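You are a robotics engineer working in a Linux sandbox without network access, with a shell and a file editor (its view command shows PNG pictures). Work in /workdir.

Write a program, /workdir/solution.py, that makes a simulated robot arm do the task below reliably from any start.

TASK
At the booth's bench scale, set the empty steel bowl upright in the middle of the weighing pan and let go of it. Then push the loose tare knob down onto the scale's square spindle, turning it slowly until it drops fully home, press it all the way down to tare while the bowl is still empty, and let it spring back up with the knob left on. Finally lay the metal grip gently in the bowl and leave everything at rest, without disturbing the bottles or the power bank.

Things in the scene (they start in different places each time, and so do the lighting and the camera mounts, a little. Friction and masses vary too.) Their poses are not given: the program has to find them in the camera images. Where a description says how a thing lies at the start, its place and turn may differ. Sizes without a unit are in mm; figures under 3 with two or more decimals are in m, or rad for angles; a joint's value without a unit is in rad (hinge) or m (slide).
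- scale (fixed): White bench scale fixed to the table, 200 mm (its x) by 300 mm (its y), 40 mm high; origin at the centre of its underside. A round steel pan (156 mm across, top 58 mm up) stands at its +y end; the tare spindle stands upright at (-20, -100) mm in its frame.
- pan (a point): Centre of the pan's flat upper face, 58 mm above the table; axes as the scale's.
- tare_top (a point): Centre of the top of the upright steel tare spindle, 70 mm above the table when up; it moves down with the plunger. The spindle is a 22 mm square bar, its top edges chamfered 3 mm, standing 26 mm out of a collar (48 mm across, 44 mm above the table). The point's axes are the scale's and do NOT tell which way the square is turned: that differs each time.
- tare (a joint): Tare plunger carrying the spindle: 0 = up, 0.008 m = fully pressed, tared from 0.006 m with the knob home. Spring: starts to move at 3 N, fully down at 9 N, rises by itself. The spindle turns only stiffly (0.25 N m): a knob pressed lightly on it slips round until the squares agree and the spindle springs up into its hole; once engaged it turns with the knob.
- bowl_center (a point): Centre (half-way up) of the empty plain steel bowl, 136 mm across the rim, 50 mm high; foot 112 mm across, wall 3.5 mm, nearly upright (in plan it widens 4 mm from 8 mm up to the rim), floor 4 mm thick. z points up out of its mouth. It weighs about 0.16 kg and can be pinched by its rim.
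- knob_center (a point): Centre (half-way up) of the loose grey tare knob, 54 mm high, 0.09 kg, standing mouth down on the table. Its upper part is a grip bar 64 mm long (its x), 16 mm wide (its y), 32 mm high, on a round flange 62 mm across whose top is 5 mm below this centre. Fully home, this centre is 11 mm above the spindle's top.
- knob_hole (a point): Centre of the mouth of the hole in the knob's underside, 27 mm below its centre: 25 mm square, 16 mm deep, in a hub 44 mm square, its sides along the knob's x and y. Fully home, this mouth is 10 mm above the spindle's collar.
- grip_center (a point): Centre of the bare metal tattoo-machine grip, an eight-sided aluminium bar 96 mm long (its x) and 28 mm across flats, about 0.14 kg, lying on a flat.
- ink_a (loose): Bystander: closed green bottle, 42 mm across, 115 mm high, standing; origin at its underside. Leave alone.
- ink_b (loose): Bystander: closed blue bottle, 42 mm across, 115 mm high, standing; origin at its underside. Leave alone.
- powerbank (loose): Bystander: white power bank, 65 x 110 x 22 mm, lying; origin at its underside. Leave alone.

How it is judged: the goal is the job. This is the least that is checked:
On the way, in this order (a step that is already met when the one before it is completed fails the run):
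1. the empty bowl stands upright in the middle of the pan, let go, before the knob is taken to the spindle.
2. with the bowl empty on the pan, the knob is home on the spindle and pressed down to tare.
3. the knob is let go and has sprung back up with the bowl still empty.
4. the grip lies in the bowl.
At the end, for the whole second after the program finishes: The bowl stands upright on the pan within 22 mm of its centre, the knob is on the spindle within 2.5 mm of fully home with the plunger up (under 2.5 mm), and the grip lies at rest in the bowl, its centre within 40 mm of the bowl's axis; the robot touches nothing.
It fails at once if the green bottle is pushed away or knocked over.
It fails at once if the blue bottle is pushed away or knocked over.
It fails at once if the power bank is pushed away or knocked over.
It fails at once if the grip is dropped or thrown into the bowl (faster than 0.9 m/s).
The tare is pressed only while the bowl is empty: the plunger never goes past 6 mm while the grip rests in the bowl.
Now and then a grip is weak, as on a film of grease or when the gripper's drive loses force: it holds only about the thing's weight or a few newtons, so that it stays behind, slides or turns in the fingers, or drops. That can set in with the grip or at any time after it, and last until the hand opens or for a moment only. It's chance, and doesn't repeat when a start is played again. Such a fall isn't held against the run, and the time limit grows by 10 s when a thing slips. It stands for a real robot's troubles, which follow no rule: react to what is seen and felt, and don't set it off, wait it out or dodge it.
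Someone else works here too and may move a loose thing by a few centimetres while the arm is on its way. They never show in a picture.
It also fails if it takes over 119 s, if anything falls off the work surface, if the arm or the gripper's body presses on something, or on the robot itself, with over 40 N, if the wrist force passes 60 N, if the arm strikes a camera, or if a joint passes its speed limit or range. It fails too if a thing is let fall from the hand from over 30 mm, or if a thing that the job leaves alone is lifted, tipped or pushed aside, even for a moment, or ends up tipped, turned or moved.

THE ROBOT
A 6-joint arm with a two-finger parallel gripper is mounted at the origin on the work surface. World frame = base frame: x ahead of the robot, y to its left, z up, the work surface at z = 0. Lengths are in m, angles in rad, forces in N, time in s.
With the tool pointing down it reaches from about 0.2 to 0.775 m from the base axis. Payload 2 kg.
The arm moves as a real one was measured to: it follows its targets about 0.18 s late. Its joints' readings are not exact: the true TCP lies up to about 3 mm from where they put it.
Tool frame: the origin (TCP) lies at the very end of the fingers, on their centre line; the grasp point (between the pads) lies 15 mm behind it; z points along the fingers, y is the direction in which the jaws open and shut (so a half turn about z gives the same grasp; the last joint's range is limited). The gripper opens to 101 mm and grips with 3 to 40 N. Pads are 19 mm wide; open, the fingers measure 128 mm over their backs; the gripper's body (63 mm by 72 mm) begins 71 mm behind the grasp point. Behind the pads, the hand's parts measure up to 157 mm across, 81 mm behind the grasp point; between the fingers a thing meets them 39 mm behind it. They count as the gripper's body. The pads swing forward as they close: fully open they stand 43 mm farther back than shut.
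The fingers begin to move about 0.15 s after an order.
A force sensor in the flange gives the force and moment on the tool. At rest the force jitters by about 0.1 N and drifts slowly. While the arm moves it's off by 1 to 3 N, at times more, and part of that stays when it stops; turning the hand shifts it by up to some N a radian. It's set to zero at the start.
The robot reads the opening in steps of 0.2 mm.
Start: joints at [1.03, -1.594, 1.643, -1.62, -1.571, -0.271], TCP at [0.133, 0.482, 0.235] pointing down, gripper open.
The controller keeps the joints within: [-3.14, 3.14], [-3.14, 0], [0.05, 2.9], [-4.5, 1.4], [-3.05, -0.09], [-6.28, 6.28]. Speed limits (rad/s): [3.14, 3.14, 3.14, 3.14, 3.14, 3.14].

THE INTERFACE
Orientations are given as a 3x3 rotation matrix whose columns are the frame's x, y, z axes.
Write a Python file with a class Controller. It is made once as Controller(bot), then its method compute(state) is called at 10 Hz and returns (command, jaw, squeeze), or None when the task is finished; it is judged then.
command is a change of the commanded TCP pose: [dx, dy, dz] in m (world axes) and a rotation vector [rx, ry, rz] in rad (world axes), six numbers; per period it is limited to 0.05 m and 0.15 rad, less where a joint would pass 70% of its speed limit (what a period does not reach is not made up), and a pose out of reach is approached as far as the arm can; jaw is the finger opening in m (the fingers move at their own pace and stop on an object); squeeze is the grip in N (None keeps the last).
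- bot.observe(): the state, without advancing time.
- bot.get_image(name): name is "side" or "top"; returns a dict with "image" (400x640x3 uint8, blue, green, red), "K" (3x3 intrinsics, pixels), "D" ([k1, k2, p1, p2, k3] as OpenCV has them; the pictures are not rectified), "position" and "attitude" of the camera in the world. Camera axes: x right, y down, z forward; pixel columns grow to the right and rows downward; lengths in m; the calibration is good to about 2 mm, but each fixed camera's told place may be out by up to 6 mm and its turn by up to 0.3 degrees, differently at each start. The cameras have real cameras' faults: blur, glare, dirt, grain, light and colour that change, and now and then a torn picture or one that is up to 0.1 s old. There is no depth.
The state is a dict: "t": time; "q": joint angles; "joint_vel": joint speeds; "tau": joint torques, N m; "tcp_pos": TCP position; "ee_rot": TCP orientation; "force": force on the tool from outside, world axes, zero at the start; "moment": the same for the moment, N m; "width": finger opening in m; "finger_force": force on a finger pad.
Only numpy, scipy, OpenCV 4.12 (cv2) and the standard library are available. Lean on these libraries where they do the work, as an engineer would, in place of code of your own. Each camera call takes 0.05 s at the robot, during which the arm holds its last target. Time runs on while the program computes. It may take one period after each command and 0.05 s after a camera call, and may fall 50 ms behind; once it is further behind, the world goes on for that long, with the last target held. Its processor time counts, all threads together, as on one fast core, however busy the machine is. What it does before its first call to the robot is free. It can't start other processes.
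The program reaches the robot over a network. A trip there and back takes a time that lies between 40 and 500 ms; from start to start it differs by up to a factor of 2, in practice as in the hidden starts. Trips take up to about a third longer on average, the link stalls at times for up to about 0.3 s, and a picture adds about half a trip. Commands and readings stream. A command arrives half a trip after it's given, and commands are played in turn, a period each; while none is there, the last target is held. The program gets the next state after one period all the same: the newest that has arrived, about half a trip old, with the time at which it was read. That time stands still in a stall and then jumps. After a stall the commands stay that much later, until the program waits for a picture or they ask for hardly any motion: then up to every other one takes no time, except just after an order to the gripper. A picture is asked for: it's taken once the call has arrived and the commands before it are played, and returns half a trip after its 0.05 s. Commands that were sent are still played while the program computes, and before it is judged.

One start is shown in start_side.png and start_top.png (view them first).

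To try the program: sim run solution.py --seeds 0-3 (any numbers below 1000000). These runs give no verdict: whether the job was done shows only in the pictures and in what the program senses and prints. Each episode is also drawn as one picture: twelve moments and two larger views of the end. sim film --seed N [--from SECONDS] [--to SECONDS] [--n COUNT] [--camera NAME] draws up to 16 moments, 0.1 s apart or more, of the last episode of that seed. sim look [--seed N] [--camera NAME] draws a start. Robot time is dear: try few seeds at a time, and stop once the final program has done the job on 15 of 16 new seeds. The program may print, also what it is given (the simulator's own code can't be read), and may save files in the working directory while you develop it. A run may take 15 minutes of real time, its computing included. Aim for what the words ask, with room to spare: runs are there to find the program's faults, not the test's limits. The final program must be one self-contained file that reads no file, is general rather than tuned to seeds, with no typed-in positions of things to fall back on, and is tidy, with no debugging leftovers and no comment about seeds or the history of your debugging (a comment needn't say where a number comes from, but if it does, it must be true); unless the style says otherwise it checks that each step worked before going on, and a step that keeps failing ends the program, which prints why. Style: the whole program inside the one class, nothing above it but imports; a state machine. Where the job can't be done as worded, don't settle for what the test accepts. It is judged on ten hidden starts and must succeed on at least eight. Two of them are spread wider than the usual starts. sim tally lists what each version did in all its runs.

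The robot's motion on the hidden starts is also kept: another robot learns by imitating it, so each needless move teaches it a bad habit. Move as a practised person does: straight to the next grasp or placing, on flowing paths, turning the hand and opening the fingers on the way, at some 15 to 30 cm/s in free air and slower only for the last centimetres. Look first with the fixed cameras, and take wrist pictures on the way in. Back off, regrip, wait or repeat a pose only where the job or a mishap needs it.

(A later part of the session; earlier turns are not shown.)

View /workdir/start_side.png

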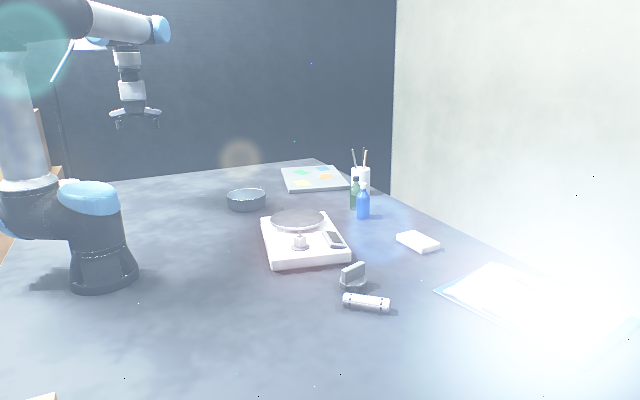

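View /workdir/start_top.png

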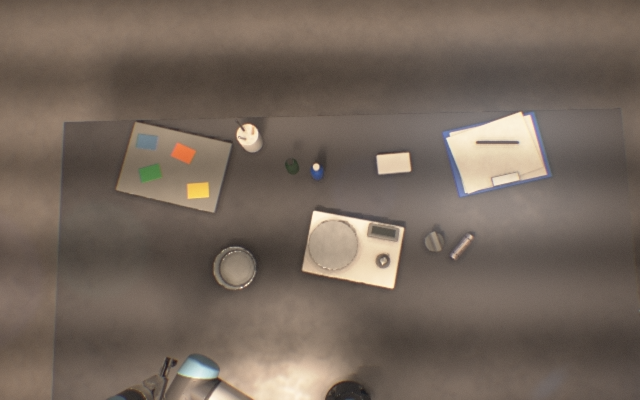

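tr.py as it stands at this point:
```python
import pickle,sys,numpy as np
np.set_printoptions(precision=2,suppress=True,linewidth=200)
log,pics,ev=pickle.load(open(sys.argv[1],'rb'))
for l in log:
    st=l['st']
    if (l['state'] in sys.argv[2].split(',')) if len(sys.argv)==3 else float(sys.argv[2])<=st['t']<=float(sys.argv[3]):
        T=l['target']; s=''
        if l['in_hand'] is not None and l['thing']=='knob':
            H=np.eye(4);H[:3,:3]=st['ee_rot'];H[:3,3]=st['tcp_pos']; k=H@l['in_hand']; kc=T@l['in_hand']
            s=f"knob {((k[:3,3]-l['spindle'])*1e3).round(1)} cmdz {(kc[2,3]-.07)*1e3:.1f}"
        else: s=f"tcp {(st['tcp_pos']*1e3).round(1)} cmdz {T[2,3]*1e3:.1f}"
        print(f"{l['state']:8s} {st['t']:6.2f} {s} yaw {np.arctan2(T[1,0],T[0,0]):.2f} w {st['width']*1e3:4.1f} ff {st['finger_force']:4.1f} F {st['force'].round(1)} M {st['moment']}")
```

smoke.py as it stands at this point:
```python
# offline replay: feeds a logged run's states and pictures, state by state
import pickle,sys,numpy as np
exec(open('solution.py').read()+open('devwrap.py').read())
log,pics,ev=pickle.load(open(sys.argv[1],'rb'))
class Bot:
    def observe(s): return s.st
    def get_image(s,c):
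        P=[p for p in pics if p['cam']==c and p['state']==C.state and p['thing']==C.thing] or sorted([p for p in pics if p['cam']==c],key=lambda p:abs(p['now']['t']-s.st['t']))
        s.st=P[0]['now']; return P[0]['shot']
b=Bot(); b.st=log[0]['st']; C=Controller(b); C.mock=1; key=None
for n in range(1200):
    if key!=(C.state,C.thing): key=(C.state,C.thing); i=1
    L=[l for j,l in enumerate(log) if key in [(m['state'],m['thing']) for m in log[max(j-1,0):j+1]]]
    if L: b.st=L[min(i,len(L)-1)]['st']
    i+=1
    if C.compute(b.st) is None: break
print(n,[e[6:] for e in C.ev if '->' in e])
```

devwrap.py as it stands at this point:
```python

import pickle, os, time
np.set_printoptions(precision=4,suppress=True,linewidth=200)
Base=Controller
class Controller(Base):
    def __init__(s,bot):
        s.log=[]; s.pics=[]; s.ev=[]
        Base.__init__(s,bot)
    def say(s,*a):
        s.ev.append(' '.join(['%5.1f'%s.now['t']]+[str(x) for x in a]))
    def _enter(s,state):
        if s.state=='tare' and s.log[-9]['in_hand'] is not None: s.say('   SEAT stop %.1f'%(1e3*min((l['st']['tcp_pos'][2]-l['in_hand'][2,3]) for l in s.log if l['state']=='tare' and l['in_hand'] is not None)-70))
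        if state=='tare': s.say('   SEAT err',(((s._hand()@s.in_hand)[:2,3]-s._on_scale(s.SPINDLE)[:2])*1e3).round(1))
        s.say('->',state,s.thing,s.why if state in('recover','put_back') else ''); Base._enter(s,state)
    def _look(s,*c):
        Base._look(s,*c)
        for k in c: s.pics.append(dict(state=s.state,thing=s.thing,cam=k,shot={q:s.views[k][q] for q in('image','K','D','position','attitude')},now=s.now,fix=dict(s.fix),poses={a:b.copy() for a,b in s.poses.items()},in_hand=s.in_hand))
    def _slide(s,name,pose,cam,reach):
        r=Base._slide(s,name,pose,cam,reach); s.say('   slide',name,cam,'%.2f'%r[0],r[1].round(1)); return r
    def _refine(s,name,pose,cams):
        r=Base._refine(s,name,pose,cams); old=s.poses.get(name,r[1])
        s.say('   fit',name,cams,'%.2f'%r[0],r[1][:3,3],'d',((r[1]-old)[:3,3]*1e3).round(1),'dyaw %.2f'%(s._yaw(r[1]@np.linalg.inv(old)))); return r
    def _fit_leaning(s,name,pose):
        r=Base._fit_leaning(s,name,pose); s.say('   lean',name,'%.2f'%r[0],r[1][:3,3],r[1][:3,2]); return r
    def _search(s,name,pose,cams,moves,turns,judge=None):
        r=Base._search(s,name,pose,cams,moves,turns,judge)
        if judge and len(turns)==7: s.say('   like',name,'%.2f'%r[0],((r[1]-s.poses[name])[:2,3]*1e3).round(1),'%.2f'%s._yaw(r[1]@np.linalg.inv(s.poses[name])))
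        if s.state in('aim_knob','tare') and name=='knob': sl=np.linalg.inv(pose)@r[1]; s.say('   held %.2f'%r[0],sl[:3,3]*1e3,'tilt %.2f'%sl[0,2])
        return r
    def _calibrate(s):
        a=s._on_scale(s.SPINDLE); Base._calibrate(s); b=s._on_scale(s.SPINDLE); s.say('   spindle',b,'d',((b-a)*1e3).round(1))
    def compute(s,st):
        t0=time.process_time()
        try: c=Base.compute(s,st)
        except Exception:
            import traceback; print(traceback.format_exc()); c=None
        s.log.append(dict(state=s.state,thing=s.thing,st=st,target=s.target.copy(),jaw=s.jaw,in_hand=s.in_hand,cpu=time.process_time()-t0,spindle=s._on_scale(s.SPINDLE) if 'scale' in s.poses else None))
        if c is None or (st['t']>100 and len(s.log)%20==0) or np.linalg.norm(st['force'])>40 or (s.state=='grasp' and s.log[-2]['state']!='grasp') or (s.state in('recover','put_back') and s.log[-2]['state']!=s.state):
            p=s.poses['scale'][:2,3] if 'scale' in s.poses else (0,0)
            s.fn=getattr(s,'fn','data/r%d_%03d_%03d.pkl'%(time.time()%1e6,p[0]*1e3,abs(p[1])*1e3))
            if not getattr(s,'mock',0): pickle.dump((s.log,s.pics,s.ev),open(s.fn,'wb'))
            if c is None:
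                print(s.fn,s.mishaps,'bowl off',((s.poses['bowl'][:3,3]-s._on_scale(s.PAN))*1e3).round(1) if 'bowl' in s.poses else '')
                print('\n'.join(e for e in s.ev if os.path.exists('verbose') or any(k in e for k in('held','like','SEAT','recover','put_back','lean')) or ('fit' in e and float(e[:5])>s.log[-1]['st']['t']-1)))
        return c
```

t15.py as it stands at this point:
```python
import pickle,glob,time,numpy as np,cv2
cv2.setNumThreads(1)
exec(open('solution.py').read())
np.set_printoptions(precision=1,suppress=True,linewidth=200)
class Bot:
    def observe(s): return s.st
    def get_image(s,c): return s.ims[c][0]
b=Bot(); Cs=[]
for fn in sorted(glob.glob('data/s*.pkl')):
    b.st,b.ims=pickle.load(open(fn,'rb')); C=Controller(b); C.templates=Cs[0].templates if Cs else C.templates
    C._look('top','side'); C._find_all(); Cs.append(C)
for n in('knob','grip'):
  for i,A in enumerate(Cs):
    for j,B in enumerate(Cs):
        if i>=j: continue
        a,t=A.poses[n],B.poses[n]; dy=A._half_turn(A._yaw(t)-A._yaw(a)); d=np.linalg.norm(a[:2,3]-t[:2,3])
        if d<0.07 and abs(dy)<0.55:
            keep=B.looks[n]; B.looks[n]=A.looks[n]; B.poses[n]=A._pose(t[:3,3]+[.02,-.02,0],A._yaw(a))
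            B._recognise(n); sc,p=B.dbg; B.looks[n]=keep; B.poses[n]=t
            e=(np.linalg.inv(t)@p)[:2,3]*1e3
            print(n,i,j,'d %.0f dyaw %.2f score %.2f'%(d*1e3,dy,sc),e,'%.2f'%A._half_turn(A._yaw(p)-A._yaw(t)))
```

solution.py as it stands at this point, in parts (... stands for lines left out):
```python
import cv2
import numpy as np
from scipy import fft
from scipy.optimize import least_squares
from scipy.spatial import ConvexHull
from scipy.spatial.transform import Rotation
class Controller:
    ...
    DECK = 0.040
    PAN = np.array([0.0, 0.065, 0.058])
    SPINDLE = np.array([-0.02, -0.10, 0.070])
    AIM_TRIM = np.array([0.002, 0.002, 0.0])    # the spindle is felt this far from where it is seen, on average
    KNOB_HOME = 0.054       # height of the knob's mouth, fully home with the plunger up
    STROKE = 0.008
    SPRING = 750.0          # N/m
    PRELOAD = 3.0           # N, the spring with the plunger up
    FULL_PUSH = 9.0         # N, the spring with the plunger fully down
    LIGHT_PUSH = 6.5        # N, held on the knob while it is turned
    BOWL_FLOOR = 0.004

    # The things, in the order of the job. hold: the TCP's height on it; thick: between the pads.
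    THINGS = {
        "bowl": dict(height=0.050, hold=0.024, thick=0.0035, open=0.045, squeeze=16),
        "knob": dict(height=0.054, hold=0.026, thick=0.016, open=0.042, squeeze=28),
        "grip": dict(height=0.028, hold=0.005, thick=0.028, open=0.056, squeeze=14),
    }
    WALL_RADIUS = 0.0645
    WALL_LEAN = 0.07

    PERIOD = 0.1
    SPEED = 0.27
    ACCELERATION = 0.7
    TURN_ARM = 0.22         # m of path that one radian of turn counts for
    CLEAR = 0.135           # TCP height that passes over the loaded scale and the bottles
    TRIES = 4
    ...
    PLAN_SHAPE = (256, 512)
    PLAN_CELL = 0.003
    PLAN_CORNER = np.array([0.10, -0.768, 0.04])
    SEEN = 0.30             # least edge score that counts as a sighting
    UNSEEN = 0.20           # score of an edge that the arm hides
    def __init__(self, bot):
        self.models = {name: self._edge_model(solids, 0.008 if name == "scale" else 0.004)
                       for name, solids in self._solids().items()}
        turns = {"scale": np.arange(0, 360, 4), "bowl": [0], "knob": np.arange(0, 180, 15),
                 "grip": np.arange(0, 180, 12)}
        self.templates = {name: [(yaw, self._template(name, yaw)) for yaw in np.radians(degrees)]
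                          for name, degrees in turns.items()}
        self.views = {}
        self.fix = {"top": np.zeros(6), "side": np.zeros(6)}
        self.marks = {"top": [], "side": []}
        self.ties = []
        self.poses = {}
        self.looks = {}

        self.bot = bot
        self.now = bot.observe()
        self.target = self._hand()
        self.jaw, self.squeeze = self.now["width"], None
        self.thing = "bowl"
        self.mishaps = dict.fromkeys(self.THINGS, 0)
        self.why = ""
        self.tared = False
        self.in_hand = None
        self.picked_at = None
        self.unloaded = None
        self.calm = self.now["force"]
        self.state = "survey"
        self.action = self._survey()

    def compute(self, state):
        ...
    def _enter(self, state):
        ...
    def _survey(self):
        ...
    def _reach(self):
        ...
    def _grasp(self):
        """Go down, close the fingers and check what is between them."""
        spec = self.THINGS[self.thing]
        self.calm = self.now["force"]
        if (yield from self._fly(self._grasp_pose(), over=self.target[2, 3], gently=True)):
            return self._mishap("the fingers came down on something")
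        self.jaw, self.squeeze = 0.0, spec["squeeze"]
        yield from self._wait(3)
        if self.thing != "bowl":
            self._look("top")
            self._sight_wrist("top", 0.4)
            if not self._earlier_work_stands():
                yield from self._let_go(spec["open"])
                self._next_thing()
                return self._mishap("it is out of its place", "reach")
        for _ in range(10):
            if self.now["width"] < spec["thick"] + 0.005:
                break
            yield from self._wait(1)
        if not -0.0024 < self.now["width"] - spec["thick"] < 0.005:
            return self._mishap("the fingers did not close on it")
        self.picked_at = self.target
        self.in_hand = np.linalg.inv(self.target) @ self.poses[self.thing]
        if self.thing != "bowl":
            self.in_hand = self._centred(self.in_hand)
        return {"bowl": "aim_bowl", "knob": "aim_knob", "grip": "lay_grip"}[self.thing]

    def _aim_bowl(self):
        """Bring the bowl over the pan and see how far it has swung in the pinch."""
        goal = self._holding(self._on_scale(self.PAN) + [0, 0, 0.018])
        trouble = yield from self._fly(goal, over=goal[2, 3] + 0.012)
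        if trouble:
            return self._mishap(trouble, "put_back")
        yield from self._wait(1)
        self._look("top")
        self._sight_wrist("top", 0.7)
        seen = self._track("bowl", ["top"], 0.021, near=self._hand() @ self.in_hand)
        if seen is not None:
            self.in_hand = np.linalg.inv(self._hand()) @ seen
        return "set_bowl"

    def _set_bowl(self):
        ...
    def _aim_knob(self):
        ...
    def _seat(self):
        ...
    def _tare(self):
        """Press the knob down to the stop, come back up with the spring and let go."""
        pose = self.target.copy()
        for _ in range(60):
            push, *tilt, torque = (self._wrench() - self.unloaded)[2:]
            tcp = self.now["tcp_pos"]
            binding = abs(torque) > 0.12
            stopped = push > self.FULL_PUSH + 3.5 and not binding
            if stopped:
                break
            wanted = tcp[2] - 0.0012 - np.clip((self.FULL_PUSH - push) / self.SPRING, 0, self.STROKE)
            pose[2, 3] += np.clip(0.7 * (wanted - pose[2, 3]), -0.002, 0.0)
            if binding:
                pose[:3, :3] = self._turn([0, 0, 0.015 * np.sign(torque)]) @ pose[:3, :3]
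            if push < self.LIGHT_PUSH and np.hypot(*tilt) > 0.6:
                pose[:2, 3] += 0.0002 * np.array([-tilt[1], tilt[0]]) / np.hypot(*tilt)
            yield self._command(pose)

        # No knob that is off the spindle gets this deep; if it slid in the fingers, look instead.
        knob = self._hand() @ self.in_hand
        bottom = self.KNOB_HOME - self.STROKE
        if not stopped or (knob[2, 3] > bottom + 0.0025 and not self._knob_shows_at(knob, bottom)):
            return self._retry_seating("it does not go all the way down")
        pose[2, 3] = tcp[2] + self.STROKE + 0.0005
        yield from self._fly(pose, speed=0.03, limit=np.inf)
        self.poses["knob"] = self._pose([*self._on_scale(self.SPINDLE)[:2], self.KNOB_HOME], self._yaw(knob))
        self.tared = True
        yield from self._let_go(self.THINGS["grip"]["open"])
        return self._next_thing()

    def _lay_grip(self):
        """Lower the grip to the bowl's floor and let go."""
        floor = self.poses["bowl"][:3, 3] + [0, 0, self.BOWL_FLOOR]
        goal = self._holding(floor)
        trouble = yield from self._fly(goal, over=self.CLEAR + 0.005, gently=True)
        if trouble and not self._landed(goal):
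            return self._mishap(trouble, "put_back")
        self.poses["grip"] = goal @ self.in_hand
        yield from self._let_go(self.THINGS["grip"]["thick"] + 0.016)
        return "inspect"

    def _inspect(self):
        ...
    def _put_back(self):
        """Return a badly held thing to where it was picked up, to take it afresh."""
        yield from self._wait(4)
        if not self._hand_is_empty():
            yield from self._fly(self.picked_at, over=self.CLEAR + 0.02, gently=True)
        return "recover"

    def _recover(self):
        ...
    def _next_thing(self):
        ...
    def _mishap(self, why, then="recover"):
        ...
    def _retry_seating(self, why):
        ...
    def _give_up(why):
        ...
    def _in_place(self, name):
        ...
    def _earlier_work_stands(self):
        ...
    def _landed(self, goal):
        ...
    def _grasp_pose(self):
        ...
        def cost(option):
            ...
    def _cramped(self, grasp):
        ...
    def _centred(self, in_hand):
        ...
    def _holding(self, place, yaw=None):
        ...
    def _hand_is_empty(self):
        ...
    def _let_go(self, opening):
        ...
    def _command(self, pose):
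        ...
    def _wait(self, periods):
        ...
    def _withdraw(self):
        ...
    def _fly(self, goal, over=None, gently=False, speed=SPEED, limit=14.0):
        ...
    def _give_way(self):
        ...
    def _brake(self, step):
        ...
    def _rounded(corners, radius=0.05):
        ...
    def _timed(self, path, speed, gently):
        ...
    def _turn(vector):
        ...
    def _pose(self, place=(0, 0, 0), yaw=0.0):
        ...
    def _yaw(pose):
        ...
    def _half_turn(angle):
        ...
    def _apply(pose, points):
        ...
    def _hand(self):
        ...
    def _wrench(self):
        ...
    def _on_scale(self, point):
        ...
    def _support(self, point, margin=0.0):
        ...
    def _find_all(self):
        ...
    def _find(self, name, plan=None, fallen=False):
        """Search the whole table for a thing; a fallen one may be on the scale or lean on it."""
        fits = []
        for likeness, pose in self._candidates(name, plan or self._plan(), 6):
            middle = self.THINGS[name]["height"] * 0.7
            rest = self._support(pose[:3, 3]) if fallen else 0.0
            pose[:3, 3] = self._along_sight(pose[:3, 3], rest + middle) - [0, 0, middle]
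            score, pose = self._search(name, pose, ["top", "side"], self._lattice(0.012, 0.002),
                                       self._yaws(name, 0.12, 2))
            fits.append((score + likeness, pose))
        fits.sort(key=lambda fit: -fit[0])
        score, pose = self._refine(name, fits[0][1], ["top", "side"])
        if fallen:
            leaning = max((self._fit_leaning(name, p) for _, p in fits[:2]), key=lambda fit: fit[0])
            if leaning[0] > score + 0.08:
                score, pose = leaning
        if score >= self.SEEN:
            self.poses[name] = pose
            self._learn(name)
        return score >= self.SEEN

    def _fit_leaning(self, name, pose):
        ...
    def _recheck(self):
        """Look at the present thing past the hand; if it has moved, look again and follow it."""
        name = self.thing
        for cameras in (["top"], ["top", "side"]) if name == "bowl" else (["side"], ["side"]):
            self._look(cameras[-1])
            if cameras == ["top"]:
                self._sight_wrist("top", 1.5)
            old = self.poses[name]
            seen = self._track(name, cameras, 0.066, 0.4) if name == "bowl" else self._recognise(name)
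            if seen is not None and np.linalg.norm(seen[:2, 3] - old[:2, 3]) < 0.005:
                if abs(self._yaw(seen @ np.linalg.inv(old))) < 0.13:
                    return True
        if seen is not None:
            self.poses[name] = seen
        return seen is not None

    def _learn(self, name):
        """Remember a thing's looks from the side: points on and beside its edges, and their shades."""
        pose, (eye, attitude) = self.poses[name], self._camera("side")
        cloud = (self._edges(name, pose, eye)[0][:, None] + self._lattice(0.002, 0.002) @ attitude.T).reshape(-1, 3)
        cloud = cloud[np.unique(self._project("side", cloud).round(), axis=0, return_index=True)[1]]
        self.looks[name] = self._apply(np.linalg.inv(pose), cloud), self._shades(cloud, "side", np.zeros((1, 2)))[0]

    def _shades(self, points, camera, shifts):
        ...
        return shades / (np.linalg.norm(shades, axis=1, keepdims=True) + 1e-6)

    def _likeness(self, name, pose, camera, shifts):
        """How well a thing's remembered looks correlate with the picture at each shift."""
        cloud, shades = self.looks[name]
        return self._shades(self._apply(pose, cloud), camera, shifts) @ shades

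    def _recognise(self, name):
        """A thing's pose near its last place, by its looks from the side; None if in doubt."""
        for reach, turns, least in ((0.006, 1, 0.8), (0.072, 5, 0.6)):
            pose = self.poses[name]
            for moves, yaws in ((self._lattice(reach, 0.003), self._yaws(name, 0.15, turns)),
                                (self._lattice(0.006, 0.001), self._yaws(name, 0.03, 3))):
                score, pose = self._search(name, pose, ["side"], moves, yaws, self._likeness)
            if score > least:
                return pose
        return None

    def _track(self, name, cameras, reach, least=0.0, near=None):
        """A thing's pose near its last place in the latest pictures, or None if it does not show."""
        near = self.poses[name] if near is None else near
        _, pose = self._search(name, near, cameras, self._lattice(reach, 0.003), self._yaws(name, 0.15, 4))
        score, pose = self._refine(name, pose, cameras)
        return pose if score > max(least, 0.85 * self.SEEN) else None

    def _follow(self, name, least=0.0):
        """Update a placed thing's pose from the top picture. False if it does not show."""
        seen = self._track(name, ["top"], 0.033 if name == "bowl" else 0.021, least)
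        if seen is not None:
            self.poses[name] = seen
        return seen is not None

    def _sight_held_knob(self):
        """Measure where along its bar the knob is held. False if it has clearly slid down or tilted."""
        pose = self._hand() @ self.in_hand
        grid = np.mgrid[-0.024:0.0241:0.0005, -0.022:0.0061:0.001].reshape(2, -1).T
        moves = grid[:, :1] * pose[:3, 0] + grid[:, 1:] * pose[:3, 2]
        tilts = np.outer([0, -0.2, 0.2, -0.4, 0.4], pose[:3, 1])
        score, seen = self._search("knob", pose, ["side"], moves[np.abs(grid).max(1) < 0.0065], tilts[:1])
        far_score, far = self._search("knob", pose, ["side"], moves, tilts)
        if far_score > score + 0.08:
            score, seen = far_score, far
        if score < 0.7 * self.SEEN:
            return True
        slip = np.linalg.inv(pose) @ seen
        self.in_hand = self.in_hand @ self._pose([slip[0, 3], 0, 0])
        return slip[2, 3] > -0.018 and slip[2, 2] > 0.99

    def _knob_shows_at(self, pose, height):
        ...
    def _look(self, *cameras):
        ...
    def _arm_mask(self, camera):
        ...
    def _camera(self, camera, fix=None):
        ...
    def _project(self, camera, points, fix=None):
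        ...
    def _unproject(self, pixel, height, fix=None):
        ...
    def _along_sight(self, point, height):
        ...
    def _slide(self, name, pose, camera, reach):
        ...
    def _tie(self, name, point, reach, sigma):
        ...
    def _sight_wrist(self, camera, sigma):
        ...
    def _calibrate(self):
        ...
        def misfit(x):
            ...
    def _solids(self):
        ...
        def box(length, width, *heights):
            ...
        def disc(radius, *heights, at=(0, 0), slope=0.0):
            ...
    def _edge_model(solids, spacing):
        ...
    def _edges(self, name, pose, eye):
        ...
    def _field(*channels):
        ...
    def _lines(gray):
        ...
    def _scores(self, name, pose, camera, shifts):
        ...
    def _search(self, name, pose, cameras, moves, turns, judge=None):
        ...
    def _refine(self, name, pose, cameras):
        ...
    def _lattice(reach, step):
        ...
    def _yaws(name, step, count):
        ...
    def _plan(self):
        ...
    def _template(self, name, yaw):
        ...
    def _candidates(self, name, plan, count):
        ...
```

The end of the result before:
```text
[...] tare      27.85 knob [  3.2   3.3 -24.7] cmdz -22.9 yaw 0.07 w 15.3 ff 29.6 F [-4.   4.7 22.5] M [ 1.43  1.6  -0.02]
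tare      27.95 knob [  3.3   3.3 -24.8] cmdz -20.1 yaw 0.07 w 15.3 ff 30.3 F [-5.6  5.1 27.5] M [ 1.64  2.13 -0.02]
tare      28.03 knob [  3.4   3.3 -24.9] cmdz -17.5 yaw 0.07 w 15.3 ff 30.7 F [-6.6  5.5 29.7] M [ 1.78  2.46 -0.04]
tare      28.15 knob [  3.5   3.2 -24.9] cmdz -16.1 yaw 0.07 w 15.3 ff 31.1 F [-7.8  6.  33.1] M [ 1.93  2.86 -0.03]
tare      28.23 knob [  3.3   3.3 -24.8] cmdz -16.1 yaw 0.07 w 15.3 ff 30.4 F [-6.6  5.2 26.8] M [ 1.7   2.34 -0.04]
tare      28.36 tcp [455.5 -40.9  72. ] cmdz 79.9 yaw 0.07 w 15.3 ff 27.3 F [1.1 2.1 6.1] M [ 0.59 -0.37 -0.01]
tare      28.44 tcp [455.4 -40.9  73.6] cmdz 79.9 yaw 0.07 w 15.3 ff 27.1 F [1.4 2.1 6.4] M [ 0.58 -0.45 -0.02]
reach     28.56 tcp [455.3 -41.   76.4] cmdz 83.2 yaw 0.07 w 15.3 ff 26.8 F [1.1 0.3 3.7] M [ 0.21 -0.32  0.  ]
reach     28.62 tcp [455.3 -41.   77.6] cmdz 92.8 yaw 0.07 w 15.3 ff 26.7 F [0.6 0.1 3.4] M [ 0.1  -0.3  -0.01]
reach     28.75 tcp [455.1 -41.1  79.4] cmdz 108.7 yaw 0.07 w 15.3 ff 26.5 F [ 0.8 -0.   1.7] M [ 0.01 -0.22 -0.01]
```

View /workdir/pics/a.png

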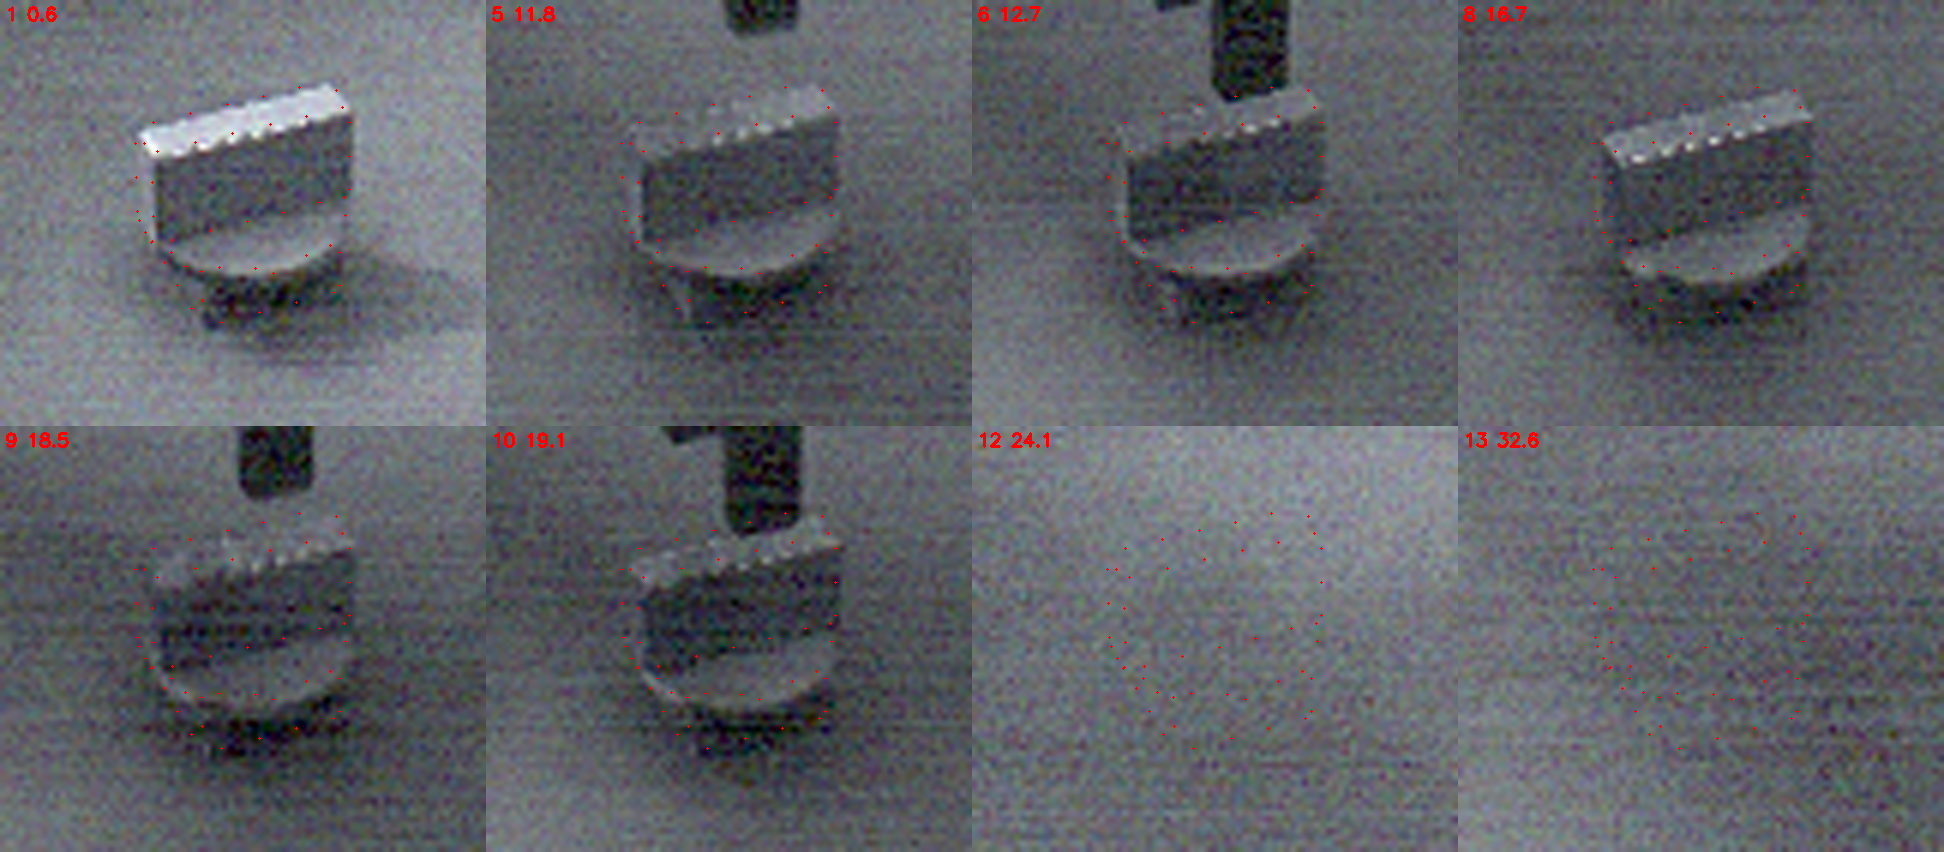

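```bash
cd /workdir && python3 tr.py data/r220313_482_051.pkl 32.0 33.6 | cut -c1-140; echo; python3 tr.py data/r220313_482_051.pkl 35.4 37.4 | cut -c1-140; python3 - <<'E'
import pickle,glob,numpy as np
for f in sorted(glob.glob('data/r*.pkl')):
    log,pics,ev=pickle.load(open(f,'rb')); out=[]
    for j in range(1,len(log)):
        a,b=log[j-1],log[j]
        if a['in_hand'] is not None and b['in_hand'] is None and a['thing']!='knob' and a['state'] in('set_bowl','lay_grip'):
            F=np.array([l['st']['force'][2] for l in log[j-6:j+10]]); out.append(f"{a['thing']} set {F.max()-F[0]:.1f}")
        if a['state']=='grasp' and b['state']!='grasp':
            F=np.array([l['st']['force'][2] for l in log[j-8:j+6]]); out.append(f"{a['thing']} pick {F.max()-F[0]:.1f}")
    print(f[-11:-4],out)
E
```

```text
grasp     32.09 tcp [ 435.1 -325.6   23.2] cmdz 5.0 yaw -0.73 w 56.0 ff  0.0 F [ 0.1  0.7 -0.4] M [ 0.   -0.01  0.  ]
grasp     32.18 tcp [ 435.1 -325.6   17.5] cmdz 5.0 yaw -0.73 w 56.0 ff  0.0 F [ 0.8 -0.   0.2] M [-0.03 -0.02 -0.  ]
grasp     32.28 tcp [ 435.1 -325.6   12.5] cmdz 5.0 yaw -0.73 w 56.0 ff  0.0 F [-0.2  0.   0.2] M [-0.02 -0.01  0.  ]
lay_grip  32.36 tcp [ 435.  -325.6    9.6] cmdz 8.4 yaw -0.73 w 56.0 ff  0.0 F [ 0.8  0.4 -0.8] M [-0.01  0.    0.02]
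lay_grip  33.01 tcp [ 435.2 -325.7    5.2] cmdz 18.3 yaw -0.73 w 27.7 ff 12.5 F [-0.4  1.   3.3] M [0.17 0.14 0.02]
lay_grip  33.06 tcp [ 435.2 -325.7    5.2] cmdz 34.9 yaw -0.73 w 27.7 ff 12.5 F [-0.4  0.7  3.7] M [0.18 0.15 0.01]
lay_grip  33.18 tcp [ 435.2 -325.7    5.2] cmdz 58.2 yaw -0.73 w 27.7 ff 12.5 F [-0.2  0.7  3.5] M [0.17 0.15 0.01]
lay_grip  33.29 tcp [ 435.2 -325.7    5.3] cmdz 84.5 yaw -0.73 w 27.7 ff 12.3 F [ 0.4 -0.1  0.8] M [-0.1  -0.12  0.02]
lay_grip  33.38 tcp [ 434.9 -325.4    6.1] cmdz 109.7 yaw -0.73 w 27.7 ff 12.7 F [ 0.   0.5 -3.2] M [-0.03 -0.02  0.01]
lay_grip  33.49 tcp [ 434.8 -325.3   11.3] cmdz 127.2 yaw -0.73 w 27.7 ff 12.7 F [ 0.4  0.6 -2.8] M [-0.02 -0.02  0.01]
lay_grip  33.60 tcp [ 434.9 -325.4   23.1] cmdz 137.2 yaw -0.73 w 27.7 ff 12.7 F [-0.2 -0.3 -3.2] M [-0.02 -0.02  0.  ]

lay_grip  35.40 tcp [476.2  14.2 139.9] cmdz 97.1 yaw -0.73 w 27.3 ff 15.6 F [-0.4  0.2 -2.8] M [-0.01  0.02 -0.01]
lay_grip  35.50 tcp [479.3  40.3 139.9] cmdz 87.8 yaw -0.73 w 27.3 ff 15.6 F [ 0.1  0.3 -1.2] M [ 0.03 -0.01 -0.  ]
lay_grip  35.60 tcp [482.3  65.3 138.3] cmdz 80.7 yaw -0.73 w 27.3 ff 15.6 F [ 1.3  0.8 -1.1] M [ 0.11 -0.03  0.03]
lay_grip  35.68 tcp [484.4  83.3 133.8] cmdz 75.3 yaw -0.73 w 27.3 ff 15.6 F [ 1.7  0.2 -0.6] M [ 0.15 -0.05  0.01]
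lay_grip  35.77 tcp [485.9  98.1 125. ] cmdz 71.2 yaw -0.73 w 27.3 ff 15.6 F [ 1.1  0.5 -2. ] M [ 0.15 -0.04  0.  ]
lay_grip  35.87 tcp [486.8 107.2 114. ] cmdz 68.5 yaw -0.73 w 27.3 ff 15.6 F [ 0.9  0.3 -2.5] M [ 0.11 -0.03  0.  ]
lay_grip  35.99 tcp [487.2 112.9  99.5] cmdz 67.0 yaw -0.73 w 27.3 ff 15.6 F [ 0.3  0.6 -1.3] M [ 0.08 -0.03  0.02]
lay_grip  36.10 tcp [487.3 114.6  89.3] cmdz 67.0 yaw -0.73 w 27.3 ff 15.6 F [-0.   1.1 -1.1] M [ 0.01 -0.02  0.  ]
lay_grip  36.18 tcp [487.3 115.   83. ] cmdz 67.0 yaw -0.73 w 27.3 ff 15.6 F [ 0.6  1.  -1.5] M [ 0.01 -0.02  0.01]
lay_grip  36.28 tcp [487.3 115.2  77.1] cmdz 67.0 yaw -0.73 w 27.3 ff 15.6 F [ 0.2  1.  -1.6] M [-0.01 -0.03  0.01]
inspect   36.40 tcp [487.3 115.3  72. ] cmdz 70.2 yaw -0.73 w 27.3 ff 15.6 F [ 0.4  0.3 -1.7] M [-0.   -0.01  0.01]
inspect   36.50 tcp [487.8 115.3  69.9] cmdz 79.3 yaw -0.73 w 27.3 ff 18.4 F [-5.6  0.9 24.9] M [ 0.21  1.94 -0.  ]
inspect   36.60 tcp [488.7 115.4  69.7] cmdz 94.8 yaw -0.73 w 27.3 ff 17.2 F [-8.5  1.  36.3] M [ 0.3   2.82 -0.  ]
inspect   36.71 tcp [488.6 115.3  69.1] cmdz 116.1 yaw -0.73 w 29.6 ff  0.0 F [ 0.9 -0.3 -0. ] M [-0.04 -0.05 -0.01]
inspect   36.78 tcp [487.5 115.3  67.4] cmdz 135.6 yaw -0.73 w 38.8 ff  0.0 F [0.1 0.  0.2] M [-0.01  0.01  0.  ]
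inspect   36.85 tcp [487.3 115.3  67.4] cmdz 149.3 yaw -0.73 w 43.8 ff  0.0 F [ 0.1 -0.1  0.5] M [-0.01 -0.01  0.01]
inspect   36.95 tcp [487.3 115.3  69.8] cmdz 157.1 yaw -0.73 w 44.0 ff  0.0 F [ 0.8 -0.1 -0.3] M [-0.   -0.    0.01]
inspect   37.10 tcp [487.3 115.3  81.9] cmdz 162.6 yaw -0.73 w 44.0 ff  0.0 F [ 0.8  0.5 -1.2] M [-0.01 -0.03 -0.  ]
inspect   37.19 tcp [486.8 115.1  95.5] cmdz 168.1 yaw -0.73 w 44.0 ff  0.0 F [ 0.7  0.1 -1.4] M [ 0.01 -0.07  0.  ]
inspect   37.27 tcp [484.4 114.4 109.1] cmdz 173.7 yaw -0.73 w 44.0 ff  0.0 F [ 2.  1. -1.] M [ 0.03 -0.1  -0.  ]
inspect   37.40 tcp [472.6 111.5 132.8] cmdz 179.2 yaw -0.73 w 44.0 ff  0.0 F [ 1.9  1.1 -0.5] M [ 0.03 -0.14  0.01]
567_046 []
574_141 ['bowl pick 2.3', 'bowl set 2.0', 'knob pick 4.5', 'grip pick 2.7', 'grip set 0.5']
605_031 ['bowl pick 1.1', 'bowl set 4.9', 'knob pick 3.3', 'grip pick 1.8', 'grip set 0.0']
498_128 ['bowl pick 4.9', 'bowl set 2.2']
515_093 ['bowl pick 2.4', 'bowl set 4.0', 'bowl pick 2.6', 'bowl set 4.0', 'knob pick 3.7', 'grip pick 4.6', 'grip set 2.1']
576_082 ['bowl pick 4.0', 'bowl set 2.0', 'bowl pick 1.4', 'bowl pick 0.5', 'bowl pick 2.5', 'bowl set 2.7', 'knob pick 2.7', 'grip pick 5.0', 'grip set 4.3']
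568_044 ['bowl pick 4.5', 'bowl set 1.9', 'knob pick 2.8', 'grip pick 5.0', 'grip set 0.1']
498_126 ['bowl pick 4.3', 'bowl set 3.2', 'knob pick 5.1', 'grip pick 3.6', 'grip set 1.1']
575_081 ['bowl pick 3.7', 'bowl set 3.9', 'knob pick 2.9', 'grip pick 4.6', 'grip set 4.8']
614_113 ['bowl pick 3.8', 'bowl set 1.5', 'knob pick 1.6', 'knob pick 3.1', 'grip pick 3.6', 'grip set 30.0']
627_104 ['bowl pick 4.1', 'bowl set 2.0', 'knob pick 3.4', 'grip pick 3.8', 'grip set 2.8']
638_111 ['bowl pick 2.0', 'bowl set 3.4', 'knob pick 3.8', 'grip pick 3.3', 'grip set 1.6']
601_071 ['bowl pick 4.3', 'bowl set 1.8', 'knob pick 2.3', 'grip pick 4.5', 'grip set 4.0']
491_139 ['bowl pick 4.0', 'bowl pick 4.1', 'bowl set 3.4', 'knob pick 2.9']
491_140 ['bowl pick 5.3', 'bowl set 3.6']
558_108 ['bowl pick 2.6', 'bowl set 2.6']
677_010 ['bowl pick 3.8', 'bowl set 1.4']
482_051 ['bowl pick 5.5', 'bowl pick 2.3', 'bowl set 2.1']
491_140 ['bowl pick 3.7', 'bowl set 3.6', 'knob pick 3.4', 'grip pick 0.8', 'grip set 1.3']
558_108 ['bowl pick 6.7', 'bowl set 2.7', 'knob pick 2.1', 'knob pick 2.3', 'grip pick 3.1', 'grip set 0.9']
677_011 ['bowl pick 3.2', 'bowl set 2.2', 'knob pick 4.5', 'grip pick 2.8', 'grip set 1.7']
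482_051 ['bowl pick 6.4', 'bowl set 2.0', 'knob pick 1.1', 'knob pick 2.6', 'grip pick 3.6', 'grip set 37.4']
```

```bash
cd /workdir && python3 tr.py data/r220313_482_051.pkl 33.6 35.4 | cut -c1-140; echo;  python3 tr.py data/r219403_614_113.pkl 52.0 55.8 | cut -c1-140 | awk 'NR%2'
```

```text
lay_grip  33.60 tcp [ 434.9 -325.4   23.1] cmdz 137.2 yaw -0.73 w 27.7 ff 12.7 F [-0.2 -0.3 -3.2] M [-0.02 -0.02  0.  ]
lay_grip  33.68 tcp [ 435.  -325.6   37.2] cmdz 140.0 yaw -0.73 w 27.7 ff 12.7 F [-0.4 -1.  -3.3] M [-0.02 -0.01 -0.01]
lay_grip  33.78 tcp [ 435.3 -325.8   58.9] cmdz 140.0 yaw -0.73 w 27.3 ff 13.7 F [-0.4  0.4 -1.8] M [-0.   -0.03 -0.06]
lay_grip  33.89 tcp [ 435.6 -325.    85.1] cmdz 140.0 yaw -0.73 w 27.3 ff 15.6 F [ 0.2 -0.3 -2.3] M [-0.12 -0.01  0.01]
lay_grip  33.98 tcp [ 436.2 -321.   105.5] cmdz 140.0 yaw -0.73 w 27.3 ff 15.6 F [ 0.9 -1.4 -2.2] M [-0.17  0.02  0.  ]
lay_grip  34.08 tcp [ 437.3 -310.8  122.5] cmdz 140.0 yaw -0.73 w 27.3 ff 15.6 F [ 0.4 -2.  -2.2] M [-0.19  0.03 -0.01]
lay_grip  34.20 tcp [ 439.7 -290.6  133.9] cmdz 140.0 yaw -0.73 w 27.3 ff 15.6 F [ 0.8 -0.  -1.7] M [-0.06 -0.01  0.  ]
lay_grip  34.31 tcp [ 442.5 -267.9  138.1] cmdz 140.0 yaw -0.73 w 27.3 ff 15.6 F [-0.2 -0.  -0.9] M [-0.09  0.01 -0.  ]
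lay_grip  34.41 tcp [ 445.4 -243.7  139.3] cmdz 140.0 yaw -0.73 w 27.3 ff 15.6 F [ 1.4  0.2 -0.9] M [-0.03 -0.   -0.  ]
lay_grip  34.49 tcp [ 448.  -222.5  139.7] cmdz 140.0 yaw -0.73 w 27.3 ff 15.6 F [ 0.1  1.1 -1.1] M [-0.03 -0.01  0.  ]
lay_grip  34.60 tcp [ 451.4 -194.4  139.9] cmdz 140.0 yaw -0.73 w 27.3 ff 15.6 F [ 0.7 -0.5 -2.4] M [-0.01 -0.01  0.01]
lay_grip  34.68 tcp [ 454.  -172.7  139.9] cmdz 140.0 yaw -0.73 w 27.3 ff 15.6 F [-0.5 -1.  -2. ] M [-0.01 -0.01  0.01]
lay_grip  34.79 tcp [ 457.3 -144.5  139.9] cmdz 140.0 yaw -0.73 w 27.3 ff 15.6 F [ 1.7 -0.7 -2.2] M [-0.03 -0.01  0.  ]
lay_grip  34.90 tcp [ 460.7 -116.2  139.9] cmdz 140.0 yaw -0.73 w 27.3 ff 15.6 F [ 1.1 -0.5 -3.2] M [-0.   -0.01  0.01]
lay_grip  34.98 tcp [463.1 -96.7 140. ] cmdz 140.0 yaw -0.73 w 27.3 ff 15.6 F [-0.1  0.3 -3.1] M [-0.01 -0.02 -0.02]
lay_grip  35.08 tcp [466.1 -70.6 139.9] cmdz 135.4 yaw -0.73 w 27.3 ff 15.6 F [ 0.6  0.8 -3.2] M [-0.02 -0.02  0.  ]
lay_grip  35.17 tcp [469.2 -44.5 139.9] cmdz 123.7 yaw -0.73 w 27.3 ff 15.6 F [ 0.   0.8 -2.4] M [-0.01 -0.01  0.01]
lay_grip  35.30 tcp [473.1 -11.9 139.9] cmdz 109.2 yaw -0.73 w 27.3 ff 15.6 F [-0.5  0.2 -2.4] M [-0.02 -0.   -0.  ]
lay_grip  35.40 tcp [476.2  14.2 139.9] cmdz 97.1 yaw -0.73 w 27.3 ff 15.6 F [-0.4  0.2 -2.8] M [-0.01  0.02 -0.01]

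lay_grip  52.07 tcp [ 554.4 -238.3    5.3] cmdz 18.4 yaw 2.25 w 27.7 ff 13.4 F [-3.6  0.8  3.8] M [0.15 0.36 0.  ]
lay_grip  52.27 tcp [ 554.4 -238.3    5.3] cmdz 58.5 yaw 2.25 w 27.7 ff 13.4 F [-3.7  1.2  4. ] M [0.15 0.36 0.  ]
lay_grip  52.48 tcp [ 554.1 -238.1    9.1] cmdz 110.0 yaw 2.25 w 27.7 ff 13.0 F [-2.4 -0.3 -2.1] M [-0.02  0.04 -0.  ]
lay_grip  52.69 tcp [ 554.3 -238.2   34.2] cmdz 137.3 yaw 2.25 w 27.7 ff 13.0 F [-3.3  0.8 -1.6] M [-0.    0.07  0.01]
lay_grip  52.88 tcp [ 554.8 -238.2   75.6] cmdz 140.0 yaw 2.25 w 27.7 ff 13.0 F [-3.2  0.9 -0.9] M [-0.05  0.07  0.01]
lay_grip  53.08 tcp [ 556.4 -229.1  115.4] cmdz 140.0 yaw 2.25 w 27.7 ff 13.0 F [-2.3 -1.7 -0.5] M [-0.16  0.09 -0.  ]
lay_grip  53.28 tcp [ 562.  -193.6  136.1] cmdz 140.0 yaw 2.25 w 27.7 ff 13.0 F [-3.1 -0.4  1.2] M [-0.09  0.07  0.02]
lay_grip  53.48 tcp [ 569.2 -147.4  139.5] cmdz 140.0 yaw 2.25 w 27.3 ff 13.9 F [-3.   0.8 -0.4] M [-0.04  0.06  0.01]
lay_grip  53.68 tcp [577.3 -96.5 139.8] cmdz 140.0 yaw 2.25 w 27.3 ff 13.9 F [-3.2 -0.3  0.7] M [-0.03  0.05 -0.01]
lay_grip  53.89 tcp [585.8 -42.4 139.9] cmdz 140.0 yaw 2.25 w 27.3 ff 13.9 F [-3.1  0.3 -1.3] M [ 0.    0.05 -0.  ]
lay_grip  54.08 tcp [593.7   7.4 139.9] cmdz 135.6 yaw 2.25 w 27.3 ff 13.9 F [-3.  -0.1 -1.2] M [-0.    0.08  0.01]
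lay_grip  54.27 tcp [601.6  57.3 139.9] cmdz 109.4 yaw 2.25 w 27.3 ff 13.9 F [-2.6  0.4 -1. ] M [-0.02  0.06  0.01]
lay_grip  54.48 tcp [609.8 109.3 139.7] cmdz 87.9 yaw 2.25 w 27.3 ff 13.9 F [-2.1 -0.3 -0.8] M [ 0.03  0.05 -0.  ]
lay_grip  54.67 tcp [616.3 151.5 130.6] cmdz 75.3 yaw 2.25 w 27.3 ff 14.0 F [-3.9 -0.1 -0.7] M [ 0.14  0.05 -0.03]
lay_grip  54.88 tcp [619.1 172.2 105.2] cmdz 68.5 yaw 2.25 w 27.3 ff 14.0 F [-3.7  0.6  0.1] M [0.08 0.04 0.  ]
lay_grip  55.09 tcp [619.5 175.8  85.4] cmdz 67.0 yaw 2.25 w 27.3 ff 14.0 F [-3.2  0.5 -1.4] M [0.03 0.04 0.03]
lay_grip  55.28 tcp [619.5 176.1  74.3] cmdz 67.0 yaw 2.25 w 27.3 ff 14.0 F [-2.6  0.1 -1.8] M [-0.01  0.06  0.  ]
inspect   55.46 tcp [620.3 176.3  70.2] cmdz 80.6 yaw 2.25 w 27.3 ff 16.4 F [-6.6  0.2 22. ] M [0.07 1.52 0.02]
inspect   55.66 tcp [620.6 176.4  69.3] cmdz 120.5 yaw 2.25 w 30.5 ff  0.0 F [-2.6 -0.5 -0.1] M [-0.    0.06 -0.  ]
```

```bash
cd /workdir && python3 - <<'E'
s=open('solution.py').read()
def R(a,b):
    global s
    assert s.count(a)==1,(a,s.count(a))
    s=s.replace(a,b)
R("open=0.056, squeeze=14","open=0.056, squeeze=9")
R('''        goal = self._holding(floor)
''','''        goal = self._holding(floor + [0, 0, 0.001])
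''')
R('''        self.picked_at = None
''','')
R('''        self.picked_at = self.target
''','')
R('''        """Return a badly held thing to where it was picked up, to take it afresh."""
''','''        """Return a badly held thing to just above where it was picked up, to take it afresh."""
''')
R('''            yield from self._fly(self.picked_at, over=self.CLEAR + 0.02, gently=True)
''','''            goal = self._pose([0, 0, 0.008]) @ self.poses[self.thing] @ np.linalg.inv(self.in_hand)
            yield from self._fly(goal, over=self.CLEAR + 0.02, gently=True)
''')
R('''        self.in_hand = self.in_hand @ self._pose([slip[0, 3], 0, 0])
        return slip[2, 3] > -0.018 and slip[2, 2] > 0.99
''','''        usable = slip[2, 3] > -0.018 and slip[2, 2] > 0.99
        self.in_hand = self.in_hand @ (self._pose([slip[0, 3], 0, 0]) if usable else slip)
        return usable
''')
R('''        pose = self.target.copy()
        for _ in range(60):
''','''        pose = self.target.copy()
        bottom = self.KNOB_HOME - self.STROKE
        stop = self._holding([0, 0, bottom])[2, 3]
        for _ in range(80):
''')
R('''            pose[2, 3] += np.clip(0.7 * (wanted - pose[2, 3]), -0.002, 0.0)
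''','''            wanted = max(wanted, min(stop, tcp[2] - 0.002))     # the arm is stiff: creep where the stop is due
            pose[2, 3] += np.clip(0.7 * (wanted - pose[2, 3]), -0.002, 0.0)
''')
R('''        knob = self._hand() @ self.in_hand
        bottom = self.KNOB_HOME - self.STROKE
''','''        knob = self._hand() @ self.in_hand
''')
old=s[s.index("    def _learn(self, name):"):s.index("    def _track(self, name")]
R(old,'''    def _recognise(self, name):
        """A thing's pose near its last place, by its looks in the side picture of then; None if in doubt.

        Its edges alone would not do: from this low angle, those of its shadow can fit as well.
        """
        def shades(lines, pixels):
            values = cv2.remap(lines, pixels.astype(np.float32), None, cv2.INTER_LINEAR)
            return values / (np.linalg.norm(values, axis=1, keepdims=True) + 1e-6)

        def likeness(_, pose, camera, shifts):
            pixels = self._project(camera, self._apply(pose, cloud[::stride]))
            return shades(self.views[camera]["lines"], pixels + shifts[:, None]) @ then[::stride] * stride ** 0.5

        old, (eye, attitude) = self.poses[name], self._camera("side")
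        points = (self._edges(name, old, eye)[0][:, None] + self._lattice(0.002, 0.002) @ attitude.T).reshape(-1, 3)
        points = points[np.unique(self._project("side", points).round(), axis=0, return_index=True)[1]]
        cloud = self._apply(np.linalg.inv(old), points)
        then = shades(self.last_seen[name], self._project("side", points)[None])[0]
        pose = old
        for reach, step, turn, stride in ((0.066, 0.003, 0.15, 3), (0.006, 0.001, 0.025, 1)):
            score, pose = self._search(name, pose, ["side"], self._lattice(reach, step),
                                       self._yaws(name, turn, 4), likeness)
        return pose if score > (0.55 if np.linalg.norm(pose[:3, 3] - old[:3, 3]) > 0.006 else 0.45) else None

    def _note(self, name, pose):
        self.poses[name], self.last_seen[name] = pose, self.views["side"]["lines"]

''')
R('''        if seen is not None:
            self.poses[name] = seen
        return seen is not None

    def _recognise''','''        if seen is not None:
            self._note(name, seen)
        return seen is not None

    def _recognise''')
R('''            self.poses[name] = pose
            self._learn(name)
''','''            self._note(name, pose)
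''')
R("self.looks = {}","self.last_seen = {}")
open('solution.py','w').write(s)
s=open('devwrap.py').read()
s=s.replace("if judge and len(turns)==7:","if judge and len(moves)<200:").replace("and name=='knob': sl=","and name=='knob' and len(turns)>1: sl=")
open('devwrap.py','w').write(s)
s=open('t15.py').read()
s=s.replace("keep=B.looks[n]; B.looks[n]=A.looks[n]; B.poses[n]=A._pose(t[:3,3]+[.02,-.02,0],A._yaw(a))\n            B._recognise(n); sc,p=B.dbg; B.looks[n]=keep; B.poses[n]=t",
"""keep=B.last_seen[n]; o=A._pose(t[:3,3]+[.02,-.02,0],A._yaw(a)); B.poses[n]=o
            sh=A._project('side',a[:3,3]+[0,0,.02])[0]-B._project('side',o[:3,3]+[0,0,.02])[0]
            B.last_seen[n]=cv2.warpAffine(A.last_seen[n],np.float32([[1,0,-sh[0]],[0,1,-sh[1]]]),(640,400))
            p=B._recognise(n); B.last_seen[n]=keep; B.poses[n]=t; sc=0
            if p is None: print(n,i,j,None); continue""")
open('t15.py','w').write(s)
E
for f in r220311_558_108 r220311_677_011 r220313_482_051; do OMP_NUM_THREADS=1 python3 smoke.py data/$f.pkl | grep -v "^[0-9]" | head -12; done; OMP_NUM_THREADS=1 python3 t15.py | cut -c1-70 | paste - - 
```

```text
knob: it slipped out
knob: it slipped out
knob: it slipped out
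knob: it slipped out
knob: it slipped out
Stopped: the knob keeps failing: it slipped out
data/r220664_558_108.pkl {'bowl': 0, 'knob': 5, 'grip': 0} bowl off [ 1.5 -2.1  0. ]
 11.8    like knob 0.76 [0. 0.] 0.02
 15.7 -> put_back knob it slipped out
 16.1 -> recover knob it slipped out
 16.7    like knob 0.71 [-1. -3.] -0.00
 11.8    like knob 0.76 [0. 0.] 0.03
Done.
data/r220667_677_011.pkl {'bowl': 0, 'knob': 0, 'grip': 0} bowl off [ 0.6 -1.5  0. ]
 12.9    like knob 0.98 [0. 0.] -0.00
 17.4    held 0.40 [ 3.5  0.  -1. ] tilt -0.00
 19.9    SEAT err [1.3 3.6]
 21.5    SEAT stop -24.0
 24.1    like grip 0.74 [0. 0.] -0.03
 31.4    fit bowl ['top'] 0.78 [0.675  0.0545 0.058 ] d [-0.2  0.   0. ] dyaw 0.00
 31.4    fit knob ['top'] 0.89 [ 0.6644 -0.1081  0.054 ] d [ 0.5 -0.3  0. ] dyaw 0.00
 31.4    fit grip ['top'] 0.61 [0.6742 0.06   0.063 ] d [-1.   5.5  0. ] dyaw -0.01
knob: it slipped out
knob: it slipped out
knob: it slipped out
knob: it slipped out
knob: it slipped out
Stopped: the knob keeps failing: it slipped out
data/r220670_482_051.pkl {'bowl': 0, 'knob': 5, 'grip': 0} bowl off [-1.  -2.1  0. ]
 13.8    like knob 0.93 [0. 0.] -0.00
 16.7 -> put_back knob it slipped out
 17.1 -> recover knob it slipped out
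 17.9    like knob 0.95 [ 1. -2.] -0.00
 13.8    like knob 0.94 [0. 0.] -0.00
knob 1 11 d 48 dyaw -0.53 score 0.00 [-0.5  0.8] 0.08	knob 1 17 d 46 dyaw -0.53 score 0.00 [ 0.5 -0.8] 0.10
knob 2 8 d 56 dyaw -0.21 score 0.00 [1. 2.] 0.04	knob 2 16 d 28 dyaw 0.46 score 0.00 [ 3.  -0.1] -0.06
knob 3 6 None	knob 4 12 d 17 dyaw -0.25 score 0.00 [-1.5  4.2] 0.02
knob 4 22 d 31 dyaw 0.12 score 0.00 [0.1 2.2] 0.00	knob 5 7 None
knob 6 8 None	knob 6 16 None
knob 9 11 d 60 dyaw 0.25 score 0.00 [-1.4  0.3] -0.02	knob 9 17 d 16 dyaw 0.25 score 0.00 [ 0.5 -0.8] -0.00
knob 10 21 None	knob 12 14 d 49 dyaw -0.43 score 0.00 [ 1.9 -0.7] 0.00
knob 12 15 None	knob 12 22 d 22 dyaw 0.37 score 0.00 [-0.1 -2.2] -0.04
knob 14 15 d 12 dyaw 0.08 score 0.00 [-0.4 -0.9] 0.02	knob 15 16 None
knob 19 23 d 34 dyaw -0.29 score 0.00 [-2.2 -4.5] 0.16	grip 0 6 d 40 dyaw 0.16 score 0.00 [ 1.8 -4.1] -0.11
grip 0 15 d 52 dyaw -0.22 score 0.00 [ -5.5 -10.9] -0.23	grip 3 7 d 68 dyaw -0.06 score 0.00 [ 2.8 -2.8] 0.04
grip 3 8 d 62 dyaw 0.05 score 0.00 [ 2.6 -1.7] 0.17	grip 4 21 None
grip 7 15 d 30 dyaw -0.49 score 0.00 [ 4.8 -4.6] -0.01	grip 7 18 d 28 dyaw -0.11 score 0.00 [ 0.9 -2. ] 0.08
grip 7 20 d 13 dyaw -0.49 score 0.00 [-0.4  2.2] 0.04	grip 8 23 d 19 dyaw 0.17 score 0.00 [-0.9 -0.5] -0.07
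grip 9 12 None	grip 9 14 None
grip 9 17 d 24 dyaw -0.16 score 0.00 [ 0.5 -0.9] 0.06	grip 9 21 None
grip 10 15 None	grip 10 18 d 40 dyaw 0.45 score 0.00 [ 1.8 -4.1] 0.07
grip 10 19 d 63 dyaw -0.01 score 0.00 [8.2 4.3] -0.14	grip 10 20 d 29 dyaw 0.07 score 0.00 [-0.7  1.3] 0.03
grip 12 14 d 29 dyaw 0.00 score 0.00 [2.  0.2] 0.00	grip 12 15 d 68 dyaw 0.38 score 0.00 [ 5.4 -2.7] 0.07
grip 12 17 None	grip 12 20 d 64 dyaw 0.38 score 0.00 [-0.1  3.2] 0.04
grip 14 15 d 45 dyaw 0.38 score 0.00 [ 2.6 -5. ] 0.04	grip 14 17 None
grip 14 20 None	grip 15 18 None
grip 15 20 None	grip 15 22 d 29 dyaw -0.55 score 0.00 [-1.2  0.7] -0.03
grip 18 20 d 38 dyaw -0.38 score 0.00 [-2.3  2.8] 0.01	grip 20 22 None
```

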